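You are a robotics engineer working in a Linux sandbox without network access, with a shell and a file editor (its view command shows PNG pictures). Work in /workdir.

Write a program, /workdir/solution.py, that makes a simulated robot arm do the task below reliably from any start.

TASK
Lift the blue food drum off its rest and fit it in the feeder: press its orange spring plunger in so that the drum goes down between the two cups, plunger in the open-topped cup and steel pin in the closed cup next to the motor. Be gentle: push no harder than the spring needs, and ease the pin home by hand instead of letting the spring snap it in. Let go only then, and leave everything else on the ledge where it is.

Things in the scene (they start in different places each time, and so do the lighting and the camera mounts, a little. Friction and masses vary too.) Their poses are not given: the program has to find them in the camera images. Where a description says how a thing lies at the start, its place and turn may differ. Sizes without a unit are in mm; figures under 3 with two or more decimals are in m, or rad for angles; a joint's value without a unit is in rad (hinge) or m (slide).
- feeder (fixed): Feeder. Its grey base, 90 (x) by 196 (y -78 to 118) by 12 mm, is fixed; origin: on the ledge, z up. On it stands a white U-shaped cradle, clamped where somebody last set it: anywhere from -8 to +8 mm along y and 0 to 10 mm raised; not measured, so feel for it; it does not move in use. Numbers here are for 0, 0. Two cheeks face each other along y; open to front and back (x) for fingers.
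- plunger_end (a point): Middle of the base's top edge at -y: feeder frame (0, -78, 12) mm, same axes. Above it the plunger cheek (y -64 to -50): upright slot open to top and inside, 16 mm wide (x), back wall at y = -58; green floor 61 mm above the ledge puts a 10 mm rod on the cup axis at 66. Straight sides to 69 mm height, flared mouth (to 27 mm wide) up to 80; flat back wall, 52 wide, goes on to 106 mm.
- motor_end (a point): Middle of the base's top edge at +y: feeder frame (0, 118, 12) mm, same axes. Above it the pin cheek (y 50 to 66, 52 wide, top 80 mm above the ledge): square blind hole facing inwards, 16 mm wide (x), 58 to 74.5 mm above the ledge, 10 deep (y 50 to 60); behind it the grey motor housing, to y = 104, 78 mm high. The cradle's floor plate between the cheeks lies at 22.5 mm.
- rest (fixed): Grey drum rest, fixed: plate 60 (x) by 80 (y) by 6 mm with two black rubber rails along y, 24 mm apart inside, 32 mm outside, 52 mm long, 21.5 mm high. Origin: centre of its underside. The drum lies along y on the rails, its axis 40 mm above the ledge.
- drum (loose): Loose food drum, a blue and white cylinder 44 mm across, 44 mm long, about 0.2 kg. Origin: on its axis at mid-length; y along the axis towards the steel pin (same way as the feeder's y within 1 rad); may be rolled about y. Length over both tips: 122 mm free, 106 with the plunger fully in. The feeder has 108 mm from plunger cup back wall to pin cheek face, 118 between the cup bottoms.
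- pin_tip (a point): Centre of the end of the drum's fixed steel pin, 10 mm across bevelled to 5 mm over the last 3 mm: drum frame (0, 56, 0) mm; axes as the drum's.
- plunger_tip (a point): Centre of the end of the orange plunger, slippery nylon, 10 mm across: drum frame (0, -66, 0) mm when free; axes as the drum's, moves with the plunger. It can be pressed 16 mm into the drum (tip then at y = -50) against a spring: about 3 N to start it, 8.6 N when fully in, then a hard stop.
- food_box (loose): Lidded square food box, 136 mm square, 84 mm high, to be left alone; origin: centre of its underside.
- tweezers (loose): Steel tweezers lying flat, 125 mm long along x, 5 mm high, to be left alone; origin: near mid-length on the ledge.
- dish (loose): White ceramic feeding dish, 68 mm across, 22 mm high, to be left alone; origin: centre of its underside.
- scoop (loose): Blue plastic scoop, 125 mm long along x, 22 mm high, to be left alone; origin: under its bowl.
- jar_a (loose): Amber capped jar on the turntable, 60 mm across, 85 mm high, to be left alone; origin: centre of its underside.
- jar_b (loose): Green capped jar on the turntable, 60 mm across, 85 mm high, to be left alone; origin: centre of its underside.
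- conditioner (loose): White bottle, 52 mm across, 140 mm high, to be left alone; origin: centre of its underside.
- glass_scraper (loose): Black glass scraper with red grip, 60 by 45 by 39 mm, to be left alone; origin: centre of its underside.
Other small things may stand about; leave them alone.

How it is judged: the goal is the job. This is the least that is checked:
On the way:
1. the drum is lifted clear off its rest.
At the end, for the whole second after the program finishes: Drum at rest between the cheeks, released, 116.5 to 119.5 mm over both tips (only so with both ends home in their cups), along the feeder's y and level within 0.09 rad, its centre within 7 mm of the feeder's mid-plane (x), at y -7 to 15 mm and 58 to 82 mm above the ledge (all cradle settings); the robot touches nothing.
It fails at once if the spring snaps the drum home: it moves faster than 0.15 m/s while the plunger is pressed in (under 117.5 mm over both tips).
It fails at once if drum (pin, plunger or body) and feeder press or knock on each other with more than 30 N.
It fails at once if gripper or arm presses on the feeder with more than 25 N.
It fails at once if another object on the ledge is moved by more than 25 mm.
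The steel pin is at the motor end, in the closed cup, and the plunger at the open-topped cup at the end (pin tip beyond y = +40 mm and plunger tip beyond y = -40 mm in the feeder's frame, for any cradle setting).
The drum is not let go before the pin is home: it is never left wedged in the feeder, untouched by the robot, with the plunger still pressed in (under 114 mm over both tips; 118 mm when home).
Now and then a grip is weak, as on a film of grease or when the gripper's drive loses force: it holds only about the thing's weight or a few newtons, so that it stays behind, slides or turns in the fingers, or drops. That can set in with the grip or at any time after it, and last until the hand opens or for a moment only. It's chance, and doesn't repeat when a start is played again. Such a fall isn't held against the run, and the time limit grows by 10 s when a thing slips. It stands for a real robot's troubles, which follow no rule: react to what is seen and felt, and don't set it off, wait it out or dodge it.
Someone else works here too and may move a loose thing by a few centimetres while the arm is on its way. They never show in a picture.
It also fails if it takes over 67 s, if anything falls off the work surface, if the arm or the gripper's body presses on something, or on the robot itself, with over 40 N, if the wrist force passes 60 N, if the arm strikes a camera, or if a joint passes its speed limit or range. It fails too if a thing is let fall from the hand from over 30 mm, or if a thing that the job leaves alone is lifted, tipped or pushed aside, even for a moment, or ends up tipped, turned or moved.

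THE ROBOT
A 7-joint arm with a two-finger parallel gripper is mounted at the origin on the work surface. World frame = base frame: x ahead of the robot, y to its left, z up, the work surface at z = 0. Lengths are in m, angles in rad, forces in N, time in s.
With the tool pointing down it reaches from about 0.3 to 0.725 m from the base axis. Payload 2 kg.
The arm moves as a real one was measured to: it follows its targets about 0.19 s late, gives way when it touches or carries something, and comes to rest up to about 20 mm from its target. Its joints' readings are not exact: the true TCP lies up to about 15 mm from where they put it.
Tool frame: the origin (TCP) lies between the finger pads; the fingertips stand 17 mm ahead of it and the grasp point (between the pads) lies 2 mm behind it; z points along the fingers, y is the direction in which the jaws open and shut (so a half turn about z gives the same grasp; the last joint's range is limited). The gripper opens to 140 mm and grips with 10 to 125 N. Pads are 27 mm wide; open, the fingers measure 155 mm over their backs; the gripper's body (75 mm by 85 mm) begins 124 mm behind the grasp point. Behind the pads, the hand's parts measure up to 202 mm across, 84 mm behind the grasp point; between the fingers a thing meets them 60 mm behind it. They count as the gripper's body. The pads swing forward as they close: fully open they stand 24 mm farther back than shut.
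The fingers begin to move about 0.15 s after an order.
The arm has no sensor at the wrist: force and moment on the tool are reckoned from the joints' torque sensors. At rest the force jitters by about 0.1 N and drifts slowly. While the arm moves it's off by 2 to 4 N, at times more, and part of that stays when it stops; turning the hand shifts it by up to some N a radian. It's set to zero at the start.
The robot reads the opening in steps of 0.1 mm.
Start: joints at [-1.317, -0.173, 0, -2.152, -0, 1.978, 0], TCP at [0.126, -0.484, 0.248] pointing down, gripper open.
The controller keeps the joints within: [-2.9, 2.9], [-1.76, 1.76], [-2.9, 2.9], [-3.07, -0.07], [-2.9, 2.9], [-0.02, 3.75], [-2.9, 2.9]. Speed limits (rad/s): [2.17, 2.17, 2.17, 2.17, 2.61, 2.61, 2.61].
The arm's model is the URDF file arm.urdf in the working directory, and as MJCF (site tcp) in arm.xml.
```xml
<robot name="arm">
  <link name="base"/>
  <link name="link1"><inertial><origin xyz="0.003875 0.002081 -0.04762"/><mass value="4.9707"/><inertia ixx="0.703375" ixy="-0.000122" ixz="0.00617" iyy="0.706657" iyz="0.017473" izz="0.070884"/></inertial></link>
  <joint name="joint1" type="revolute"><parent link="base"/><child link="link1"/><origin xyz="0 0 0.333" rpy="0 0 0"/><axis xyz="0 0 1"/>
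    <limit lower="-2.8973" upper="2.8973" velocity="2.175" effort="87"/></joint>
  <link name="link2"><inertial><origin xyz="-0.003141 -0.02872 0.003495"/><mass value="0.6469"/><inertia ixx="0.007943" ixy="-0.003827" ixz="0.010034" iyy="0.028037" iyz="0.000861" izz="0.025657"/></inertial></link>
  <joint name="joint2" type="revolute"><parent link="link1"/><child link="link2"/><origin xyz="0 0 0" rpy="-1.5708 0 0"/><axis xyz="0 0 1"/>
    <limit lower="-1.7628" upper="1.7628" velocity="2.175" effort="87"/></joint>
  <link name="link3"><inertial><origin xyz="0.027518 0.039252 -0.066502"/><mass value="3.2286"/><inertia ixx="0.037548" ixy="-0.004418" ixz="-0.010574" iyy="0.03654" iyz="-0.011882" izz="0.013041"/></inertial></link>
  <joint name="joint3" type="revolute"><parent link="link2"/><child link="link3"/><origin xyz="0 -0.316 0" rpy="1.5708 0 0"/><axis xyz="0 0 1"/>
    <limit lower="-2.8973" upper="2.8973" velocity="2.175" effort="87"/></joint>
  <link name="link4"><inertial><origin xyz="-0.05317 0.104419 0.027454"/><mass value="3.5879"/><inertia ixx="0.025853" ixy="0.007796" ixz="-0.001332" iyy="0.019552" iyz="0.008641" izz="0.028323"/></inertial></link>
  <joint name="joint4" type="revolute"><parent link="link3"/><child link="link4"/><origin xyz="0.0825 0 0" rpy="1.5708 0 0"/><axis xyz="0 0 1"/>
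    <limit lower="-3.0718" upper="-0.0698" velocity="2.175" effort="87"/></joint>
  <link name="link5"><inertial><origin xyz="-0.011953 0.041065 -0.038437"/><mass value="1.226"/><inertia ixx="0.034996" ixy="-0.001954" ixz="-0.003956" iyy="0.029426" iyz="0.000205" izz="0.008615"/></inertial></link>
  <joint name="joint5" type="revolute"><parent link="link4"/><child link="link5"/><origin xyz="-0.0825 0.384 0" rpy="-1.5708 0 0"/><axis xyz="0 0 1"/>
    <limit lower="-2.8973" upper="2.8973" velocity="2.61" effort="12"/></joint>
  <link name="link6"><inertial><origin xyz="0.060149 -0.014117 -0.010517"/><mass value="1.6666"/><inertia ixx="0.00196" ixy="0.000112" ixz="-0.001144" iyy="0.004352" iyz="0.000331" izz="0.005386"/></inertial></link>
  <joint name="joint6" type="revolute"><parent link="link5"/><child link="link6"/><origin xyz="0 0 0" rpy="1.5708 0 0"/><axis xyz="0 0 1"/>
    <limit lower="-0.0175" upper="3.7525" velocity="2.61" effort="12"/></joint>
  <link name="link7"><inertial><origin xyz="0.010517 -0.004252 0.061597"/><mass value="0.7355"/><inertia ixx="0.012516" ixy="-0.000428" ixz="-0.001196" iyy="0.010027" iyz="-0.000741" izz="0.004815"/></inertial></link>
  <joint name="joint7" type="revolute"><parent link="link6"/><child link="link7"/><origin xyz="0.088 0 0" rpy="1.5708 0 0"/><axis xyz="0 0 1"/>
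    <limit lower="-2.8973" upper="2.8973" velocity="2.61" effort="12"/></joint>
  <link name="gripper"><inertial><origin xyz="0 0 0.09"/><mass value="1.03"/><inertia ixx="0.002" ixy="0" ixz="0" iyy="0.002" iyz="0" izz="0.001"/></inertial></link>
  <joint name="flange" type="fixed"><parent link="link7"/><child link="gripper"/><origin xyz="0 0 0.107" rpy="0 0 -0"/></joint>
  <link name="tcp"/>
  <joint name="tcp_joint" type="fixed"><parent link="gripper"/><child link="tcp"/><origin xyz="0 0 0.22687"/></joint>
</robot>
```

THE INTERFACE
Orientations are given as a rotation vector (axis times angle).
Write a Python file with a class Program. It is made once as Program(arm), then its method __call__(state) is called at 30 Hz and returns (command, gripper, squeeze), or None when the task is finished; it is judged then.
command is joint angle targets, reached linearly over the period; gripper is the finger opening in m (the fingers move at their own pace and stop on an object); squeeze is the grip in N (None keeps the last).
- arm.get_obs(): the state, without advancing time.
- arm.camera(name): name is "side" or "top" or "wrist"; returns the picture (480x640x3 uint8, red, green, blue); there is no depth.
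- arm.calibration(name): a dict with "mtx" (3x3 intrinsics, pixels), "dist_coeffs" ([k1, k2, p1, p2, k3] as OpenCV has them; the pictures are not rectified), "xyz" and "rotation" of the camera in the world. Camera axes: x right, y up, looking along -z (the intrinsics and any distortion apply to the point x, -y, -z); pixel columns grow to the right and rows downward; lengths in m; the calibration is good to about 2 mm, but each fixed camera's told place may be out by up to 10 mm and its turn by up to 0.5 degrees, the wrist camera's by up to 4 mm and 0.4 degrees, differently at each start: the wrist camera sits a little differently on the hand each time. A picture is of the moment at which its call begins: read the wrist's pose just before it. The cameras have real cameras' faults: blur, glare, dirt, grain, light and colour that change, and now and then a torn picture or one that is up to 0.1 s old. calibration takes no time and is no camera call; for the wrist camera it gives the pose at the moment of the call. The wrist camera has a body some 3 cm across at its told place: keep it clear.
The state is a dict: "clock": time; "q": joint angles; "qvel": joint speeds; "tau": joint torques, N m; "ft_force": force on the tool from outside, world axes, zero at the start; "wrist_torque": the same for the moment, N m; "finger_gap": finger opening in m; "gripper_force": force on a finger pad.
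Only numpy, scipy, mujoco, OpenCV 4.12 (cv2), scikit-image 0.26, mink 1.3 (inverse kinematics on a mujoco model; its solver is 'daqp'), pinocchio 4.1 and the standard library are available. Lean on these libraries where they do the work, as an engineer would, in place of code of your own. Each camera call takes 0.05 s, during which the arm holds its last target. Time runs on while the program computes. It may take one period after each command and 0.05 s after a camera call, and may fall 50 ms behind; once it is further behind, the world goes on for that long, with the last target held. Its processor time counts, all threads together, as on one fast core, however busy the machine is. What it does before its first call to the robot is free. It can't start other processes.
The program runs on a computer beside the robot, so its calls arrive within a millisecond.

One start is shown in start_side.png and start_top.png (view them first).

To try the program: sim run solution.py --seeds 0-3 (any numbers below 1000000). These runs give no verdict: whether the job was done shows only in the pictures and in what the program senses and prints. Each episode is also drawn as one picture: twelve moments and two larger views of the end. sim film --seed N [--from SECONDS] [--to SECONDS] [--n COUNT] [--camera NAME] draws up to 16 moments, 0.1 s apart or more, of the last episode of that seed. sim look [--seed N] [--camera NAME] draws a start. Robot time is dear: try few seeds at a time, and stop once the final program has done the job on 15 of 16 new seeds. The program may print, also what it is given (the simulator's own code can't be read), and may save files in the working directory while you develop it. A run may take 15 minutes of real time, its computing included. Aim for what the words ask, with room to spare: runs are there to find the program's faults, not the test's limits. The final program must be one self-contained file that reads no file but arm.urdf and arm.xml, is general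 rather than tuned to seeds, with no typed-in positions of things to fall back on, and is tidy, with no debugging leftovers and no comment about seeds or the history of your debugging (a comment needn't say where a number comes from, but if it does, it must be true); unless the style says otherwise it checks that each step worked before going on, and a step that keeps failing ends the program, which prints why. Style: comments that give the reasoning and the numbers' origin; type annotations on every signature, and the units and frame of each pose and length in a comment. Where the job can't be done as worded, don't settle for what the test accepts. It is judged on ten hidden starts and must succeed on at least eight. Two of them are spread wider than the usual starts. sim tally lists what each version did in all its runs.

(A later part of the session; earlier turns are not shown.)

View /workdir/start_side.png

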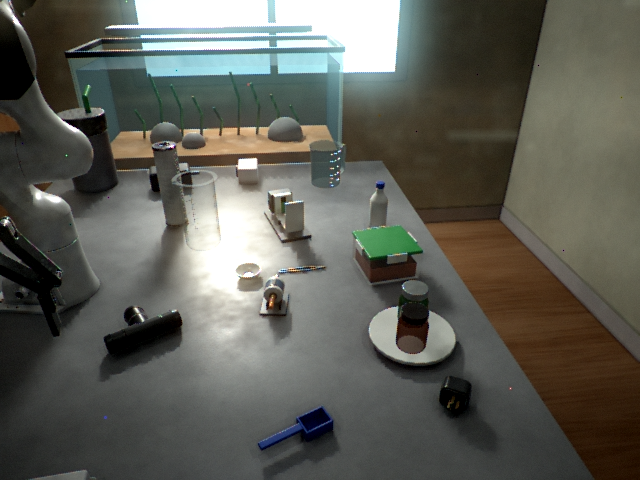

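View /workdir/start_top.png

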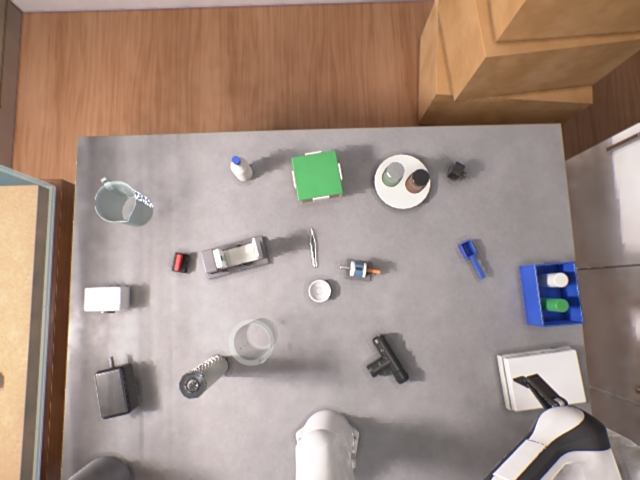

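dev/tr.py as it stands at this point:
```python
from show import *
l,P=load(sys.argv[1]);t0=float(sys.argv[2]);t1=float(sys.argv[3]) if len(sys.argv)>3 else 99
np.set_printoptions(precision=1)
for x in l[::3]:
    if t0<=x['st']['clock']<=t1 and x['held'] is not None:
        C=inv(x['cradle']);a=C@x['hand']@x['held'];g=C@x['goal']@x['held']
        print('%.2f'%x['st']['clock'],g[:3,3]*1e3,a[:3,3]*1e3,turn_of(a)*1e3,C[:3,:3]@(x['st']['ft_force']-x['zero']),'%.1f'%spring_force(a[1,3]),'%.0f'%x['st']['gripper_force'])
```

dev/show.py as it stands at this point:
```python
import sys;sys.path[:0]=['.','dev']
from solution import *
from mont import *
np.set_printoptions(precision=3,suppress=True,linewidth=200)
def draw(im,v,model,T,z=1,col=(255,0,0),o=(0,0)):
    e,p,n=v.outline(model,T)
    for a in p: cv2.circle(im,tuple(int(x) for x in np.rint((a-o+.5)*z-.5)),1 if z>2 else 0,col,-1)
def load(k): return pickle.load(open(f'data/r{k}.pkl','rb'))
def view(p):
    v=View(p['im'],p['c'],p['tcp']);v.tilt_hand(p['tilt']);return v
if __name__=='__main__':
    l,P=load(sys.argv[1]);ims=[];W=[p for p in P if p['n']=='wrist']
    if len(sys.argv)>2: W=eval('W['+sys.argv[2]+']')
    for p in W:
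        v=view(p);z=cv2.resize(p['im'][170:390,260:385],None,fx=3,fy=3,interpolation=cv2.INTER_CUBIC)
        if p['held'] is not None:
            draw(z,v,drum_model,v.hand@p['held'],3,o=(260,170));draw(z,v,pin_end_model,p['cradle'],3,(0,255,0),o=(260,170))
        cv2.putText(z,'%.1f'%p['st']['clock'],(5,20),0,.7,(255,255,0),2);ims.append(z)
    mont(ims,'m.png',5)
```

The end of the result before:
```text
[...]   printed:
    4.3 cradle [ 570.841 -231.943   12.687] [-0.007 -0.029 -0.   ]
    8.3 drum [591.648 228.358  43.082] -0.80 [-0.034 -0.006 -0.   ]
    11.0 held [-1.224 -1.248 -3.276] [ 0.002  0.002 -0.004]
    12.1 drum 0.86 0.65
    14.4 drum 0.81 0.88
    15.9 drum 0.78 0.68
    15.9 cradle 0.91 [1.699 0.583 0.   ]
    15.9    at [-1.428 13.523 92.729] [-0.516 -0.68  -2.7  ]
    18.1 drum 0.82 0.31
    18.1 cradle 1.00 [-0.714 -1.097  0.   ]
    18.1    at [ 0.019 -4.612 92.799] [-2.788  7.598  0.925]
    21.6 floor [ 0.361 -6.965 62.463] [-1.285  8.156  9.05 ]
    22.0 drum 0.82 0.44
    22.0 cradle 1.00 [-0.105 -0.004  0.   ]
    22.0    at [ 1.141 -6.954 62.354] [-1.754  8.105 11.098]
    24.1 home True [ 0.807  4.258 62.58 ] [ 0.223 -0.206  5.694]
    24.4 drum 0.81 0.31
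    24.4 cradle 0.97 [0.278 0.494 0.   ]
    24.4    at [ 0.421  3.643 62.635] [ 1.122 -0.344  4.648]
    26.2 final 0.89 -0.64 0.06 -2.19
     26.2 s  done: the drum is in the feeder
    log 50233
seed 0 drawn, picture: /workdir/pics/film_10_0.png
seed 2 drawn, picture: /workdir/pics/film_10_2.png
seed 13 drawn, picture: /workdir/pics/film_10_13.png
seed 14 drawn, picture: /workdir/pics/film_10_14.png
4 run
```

View /workdir/pics/film_10_13.png

```bash
cd /workdir; python dev/tr.py 50233 18.6 24.5; python dev/tr.py 28863 20.3 22; cat > dev/show2.py <<'E'
from show import *
ims=[]
for k in sys.argv[1:]:
    l,P=load(k)
    for p in P[-4:]:
        ims.append(cv2.resize(p['im'][160:380,260:385],None,fx=2,fy=2,interpolation=cv2.INTER_CUBIC))
mont(ims,'m.png',8)
E
python dev/show2.py 36380 28863 46572 50233
```

View /workdir/m.png

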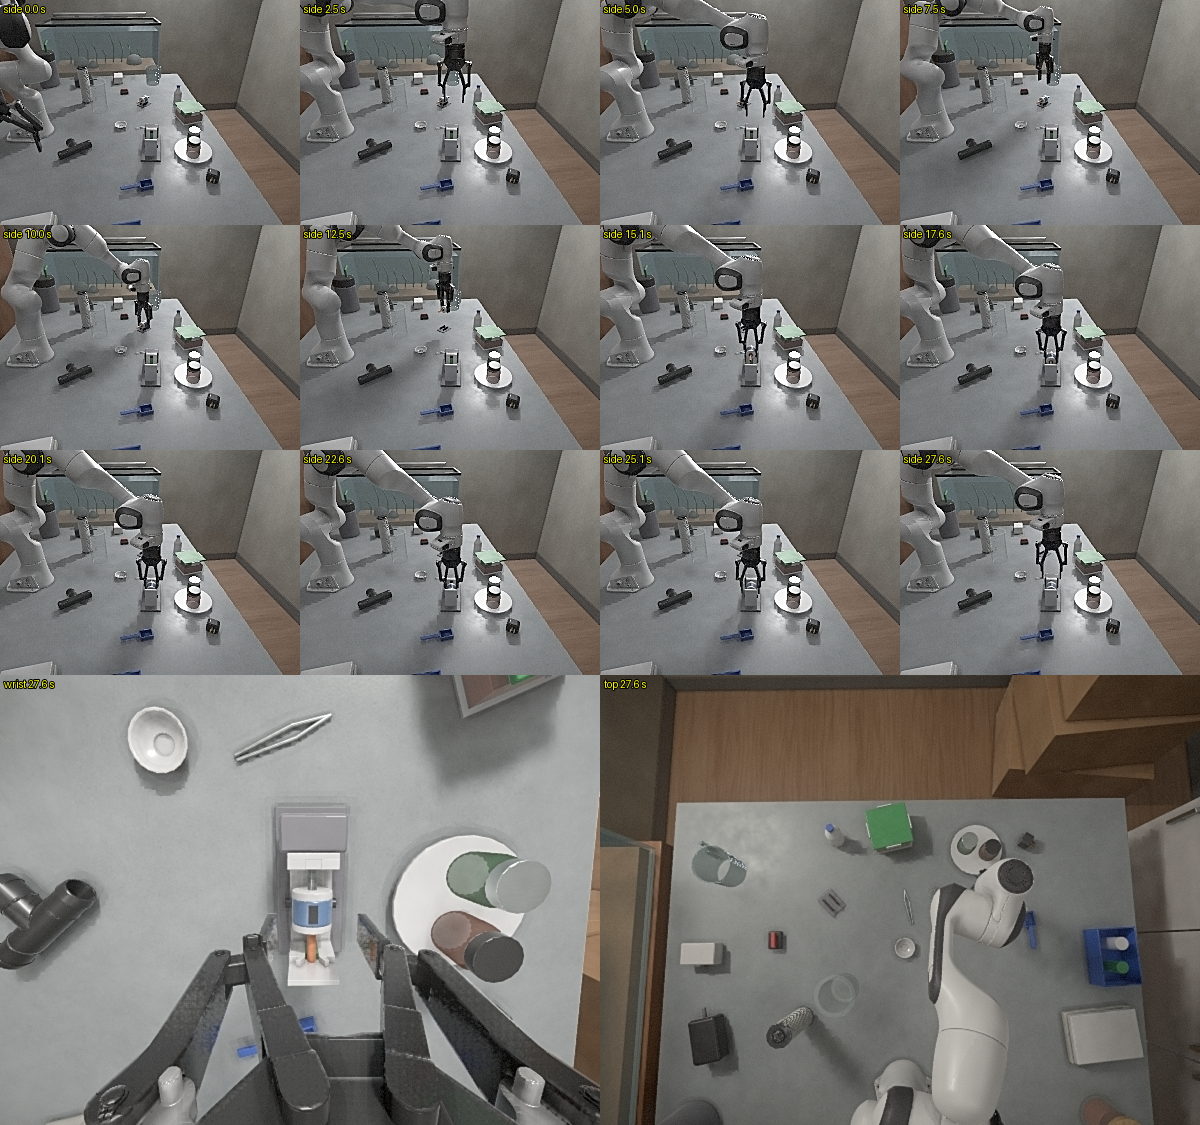

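```text
18.63 [-0. -7. 93.] [-0.2 -7.6 92.9] [-1.   0.4  0.4] [-1.1  8.7  0.1] 8.5 81
18.73 [-0.  -7.  92.9] [-0.2 -7.7 92.9] [-1.   0.3  0.3] [-0.9  8.5 -0.4] 8.5 81
18.83 [-0.  -7.  92.3] [-0.2 -7.7 92.9] [-1.   0.3  0.2] [-1.2  8.5 -0.2] 8.5 81
18.93 [-0.  -7.  90.9] [-0.3 -7.6 92.7] [-0.9  0.6  0.3] [-0.8  8.6  0.4] 8.5 81
19.03 [-0.  -7.  89.1] [-0.4 -7.6 92.4] [-0.8  1.   0.3] [-0.3  7.9  1.6] 8.5 81
19.13 [-0.  -7.  87.3] [-0.4 -7.6 92.1] [-0.7  1.3  0.3] [-0.3  7.8  1.6] 8.5 81
19.23 [-0.  -7.  86.1] [-0.  -7.7 91.1] [-0.8  0.8  0.4] [-0.3  8.2  2.2] 8.5 81
19.33 [-0.  -7.  84.3] [ 0.6 -7.8 89. ] [-0.9  0.2  0.6] [-0.5  8.5  2.9] 8.5 81
19.43 [-0.  -7.  82.5] [ 1.3 -7.7 85.5] [-0.7 -0.2  0.9] [-0.7  8.3  3.5] 8.5 81
19.53 [-0.  -7.  80.7] [ 1.8 -7.6 82.1] [-0.4  0.2  1.3] [-0.2  8.3  2.4] 8.5 81
19.63 [-0.  -7.  78.9] [ 1.9 -7.6 80.6] [-0.5 -0.3  1.4] [-0.3  8.8  2.5] 8.5 81
19.73 [-0.  -7.  77.1] [ 1.8 -7.6 80.1] [-0.6 -1.1  1.5] [0.1 8.6 2.8] 8.4 81
19.83 [-0.  -7.  75.3] [ 1.7 -7.5 79.3] [-0.8 -2.3  1.6] [-0.4  7.6  3.9] 8.4 81
19.93 [-0.  -7.  73.5] [ 1.4 -7.4 77.4] [-0.9 -3.   1.7] [0.1 7.7 3.7] 8.4 81
20.03 [-0.  -7.  71.8] [ 0.9 -7.1 74.2] [-0.4 -1.7  1.9] [0.3 8.4 2. ] 8.3 81
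20.13 [-0.  -7.  70.4] [ 0.5 -7.  70.8] [0.2 0.3 1.9] [0.4 6.8 2.4] 8.3 81
20.23 [-0.  -7.  69.1] [ 0.3 -6.9 68.8] [0.5 1.2 2.1] [-0.1  7.   1.6] 8.2 81
20.33 [-0. -7. 68.] [ 0.2 -6.9 68.5] [0.4 0.8 2.1] [0.4 7.5 2.2] 8.2 81
20.43 [-0. -7. 67.] [ 0.3 -6.9 68.4] [0.4 0.6 2.1] [0.3 7.6 2.6] 8.2 81
20.53 [-0.  -7.  66.1] [ 0.2 -6.9 68. ] [ 0.2 -0.3  2.2] [0.7 7.4 2.8] 8.2 81
20.63 [-0.  -7.  65.3] [ 0.2 -6.9 66.9] [ 0.  -1.2  2.2] [-0.1  7.2  2.5] 8.2 81
20.73 [-0.  -7.  64.5] [ 0.1 -6.8 65.3] [ 0.3 -0.6  2. ] [0.8 6.5 2.6] 8.2 81
20.83 [-0.  -7.  63.7] [-0.1 -6.7 63.7] [0.6 0.6 1.6] [0.7 7.9 3.1] 8.1 81
20.93 [-0.  -7.  62.9] [ 0.  -6.8 63.6] [0.5 0.3 0.7] [0.  7.5 4. ] 8.2 81
21.03 [-0.  -7.  62.1] [ 0.1 -6.8 63.6] [0.5 0.  0.2] [-0.6  7.4  3.8] 8.2 81
21.13 [-0.  -7.  61.3] [ 0.2 -6.8 63.6] [ 0.4 -0.2  0.2] [-0.6  7.4  4.1] 8.2 81
21.23 [-0.  -7.  60.5] [ 0.2 -6.8 63.4] [ 0.4 -0.6  0.2] [-1.1  7.6  5. ] 8.2 81
21.33 [-0.  -7.  59.7] [ 0.2 -6.8 63.1] [ 0.1 -1.3  0.3] [-0.7  8.2  6.6] 8.2 81
21.43 [-0.  -7.  58.9] [ 0.3 -6.9 62.9] [-0.5 -1.7  0.3] [-1.3  8.1  7.9] 8.2 81
21.53 [-0.  -7.  58.1] [ 0.3 -6.9 62.7] [-0.5 -1.8  0.1] [-1.2  8.1  9.4] 8.2 81
21.63 [-0. -7. 59.] [ 0.4 -7.  62.4] [-0.5 -2.   0.1] [-1.7  8.4 10.2] 8.2 81
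21.73 [ 0.  -7.  62.4] [ 0.4 -7.  62.3] [-0.6 -2.4  0.1] [-2.7  8.2 10.5] 8.3 81
21.83 [ 0.  -7.  62.8] [ 0.5 -7.1 62.4] [-0.7 -2.6 -0.1] [-1.8  8.1 10.2] 8.3 81
21.93 [ 0.  -7.  62.8] [ 0.4 -7.  62.1] [-0.6 -2.1  0.1] [-1.6  8.1 11.5] 8.3 81
22.24 [ 0.5 -6.8 62.8] [ 1.1 -7.  62.4] [-0.7 -2.6 -0.1] [-1.9  8.2 10.6] 8.2 81
22.34 [ 0.5 -6.6 62.8] [ 1.1 -7.  62.4] [-0.7 -2.6 -0.1] [-1.9  8.3 10.6] 8.3 81
22.44 [ 0.4 -6.2 62.8] [ 1.1 -7.  62.4] [-0.6 -2.5 -0.2] [-1.5  8.4 10.8] 8.2 81
22.54 [ 0.4 -5.7 62.8] [ 1.  -7.  62.4] [-0.6 -2.3 -0.4] [-1.3  8.1 10.3] 8.2 81
22.64 [ 0.4 -5.1 62.8] [ 1.  -7.  62.5] [-0.6 -2.5 -1.6] [-1.6  8.   9.5] 8.2 81
22.74 [ 0.4 -4.3 62.8] [ 1.1 -6.4 62.5] [-0.3 -2.2 -2. ] [-0.5  8.1  9.1] 8.0 81
22.84 [ 0.3 -3.5 62.8] [ 1.  -5.3 62.5] [-0.  -1.5 -1. ] [-0.6  8.4  8.8] 7.7 81
22.94 [ 0.3 -2.5 62.8] [ 1.1 -3.9 62.5] [ 0.1 -0.9 -0.8] [-1.5  7.3  8.6] 7.2 81
23.04 [ 0.3 -1.5 62.8] [ 1.1 -2.7 62.5] [ 0.2 -0.7 -0.9] [-0.9  6.5  7.8] 6.7 81
23.14 [ 0.2 -0.5 62.8] [ 1.  -1.7 62.5] [ 0.2 -0.5  0.3] [-2.   5.5  7.4] 6.4 81
23.24 [ 0.2  0.5 62.8] [ 1.  -0.8 62.5] [ 0.3 -0.2  0.8] [-0.8  5.6  6.7] 6.1 81
23.34 [ 0.2  1.6 62.8] [ 1.   0.3 62.5] [ 0.4 -0.2  0.2] [-0.2  5.   7.2] 5.7 81
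23.44 [ 0.1  2.6 62.8] [ 1.   1.6 62.5] [0.4 0.  0.1] [-0.4  4.6  7.8] 5.3 81
23.54 [ 0.1  3.5 62.8] [ 0.9  2.8 62.6] [0.5 0.3 0.8] [-0.4  4.5  7.5] 4.8 81
23.64 [ 0.1  4.3 62.8] [ 0.9  3.7 62.6] [0.5 0.5 1.4] [0.4 3.1 6.7] 4.5 81
23.74 [ 0.1  5.  62.8] [ 0.8  3.9 62.5] [0.1 0.1 1. ] [0.1 2.6 6.5] 4.4 81
23.84 [ 0.   5.6 62.8] [ 0.9  4.  62.6] [-0.1 -0.5  0.7] [0.2 1.5 6.5] 4.4 81
23.94 [ 0.   6.1 62.8] [ 0.8  4.1 62.6] [-0.1 -0.7  0.3] [0.2 0.3 5.8] 4.4 81
24.04 [ 0.   6.4 62.8] [ 0.8  4.2 62.5] [-0.4 -0.6  0.2] [ 0.  -0.4  5.8] 4.3 81
24.14 [ 0.8  4.5 62.6] [ 0.8  4.4 62.5] [-0.9 -0.5  0.1] [ 0.4 -1.6  4.8] 4.3 81
24.24 [ 0.8  4.5 62.6] [ 0.8  4.1 62.6] [-1.1 -0.6 -0.4] [0.3 1.5 4.6] 4.4 81
24.34 [ 0.8  4.5 62.6] [ 0.7  4.3 62.6] [-1.9 -0.4  0.8] [ 1.6 -0.2  4.9] 4.3 81
20.37 [ 0.  -7.  65.6] [ 0.  -7.2 65.7] [-1.3  1.6  0.4] [-0.8  6.4 -0.4] 8.3 80
20.47 [ 0.  -7.  64.8] [ 0.2 -7.  65.5] [-0.1  0.5 -0.3] [-0.7  6.7  0.9] 8.2 79
20.57 [ 0. -7. 64.] [ 0.3 -6.9 65.1] [ 1.  -0.5 -0.5] [-0.4  6.7  0.5] 8.2 79
20.67 [ 0.  -7.  63.2] [ 0.2 -6.9 64.8] [ 1.5 -0.9 -0.4] [-0.1  6.8  1. ] 8.2 79
20.77 [ 0.  -7.  62.4] [ 0.2 -6.9 64.3] [ 1.4 -0.7 -0.4] [-0.   6.9  1.3] 8.2 79
20.87 [ 0.  -7.  61.6] [ 0.3 -6.8 63.3] [ 1.2 -0.6 -0.3] [0.1 6.4 0.9] 8.2 79
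20.97 [ 0.  -7.  60.8] [ 0.4 -6.7 62.3] [ 0.9 -0.7  0.3] [-0.9  7.4  4.4] 8.2 80
21.07 [ 0. -7. 60.] [ 0.4 -6.7 62.2] [ 0.9 -0.7  0.1] [-1.3  8.2  4.6] 8.2 80
21.17 [ 0.  -7.  61.3] [ 0.4 -6.7 62.2] [ 1.  -0.8 -0.4] [-1.3  7.9  4.8] 8.1 80
21.27 [ 0.  -7.  62.5] [ 0.5 -6.7 62.3] [ 1.1 -1.  -0.4] [-1.5  7.8  4.6] 8.1 80
21.37 [ 0.  -7.  62.5] [ 0.5 -6.7 62.3] [ 1.1 -0.9 -0.4] [-1.4  7.9  4.5] 8.1 80
21.47 [ 0.  -7.  62.5] [ 0.4 -6.7 62.2] [ 1.1 -0.9 -0.3] [-1.4  7.9  4.4] 8.1 80
21.77 [ 0.2 -6.9 62.5] [ 0.7 -6.7 62.3] [ 1.1 -1.  -0.5] [-1.2  7.8  4.4] 8.1 80
21.87 [ 0.2 -6.6 62.5] [ 0.7 -6.6 62.3] [ 1.1 -1.  -0.4] [-1.2  7.7  4.3] 8.1 80
21.97 [ 0.2 -6.2 62.5] [ 0.6 -6.6 62.3] [ 1.2 -1.  -0.3] [-1.   7.4  4.5] 8.1 80
```

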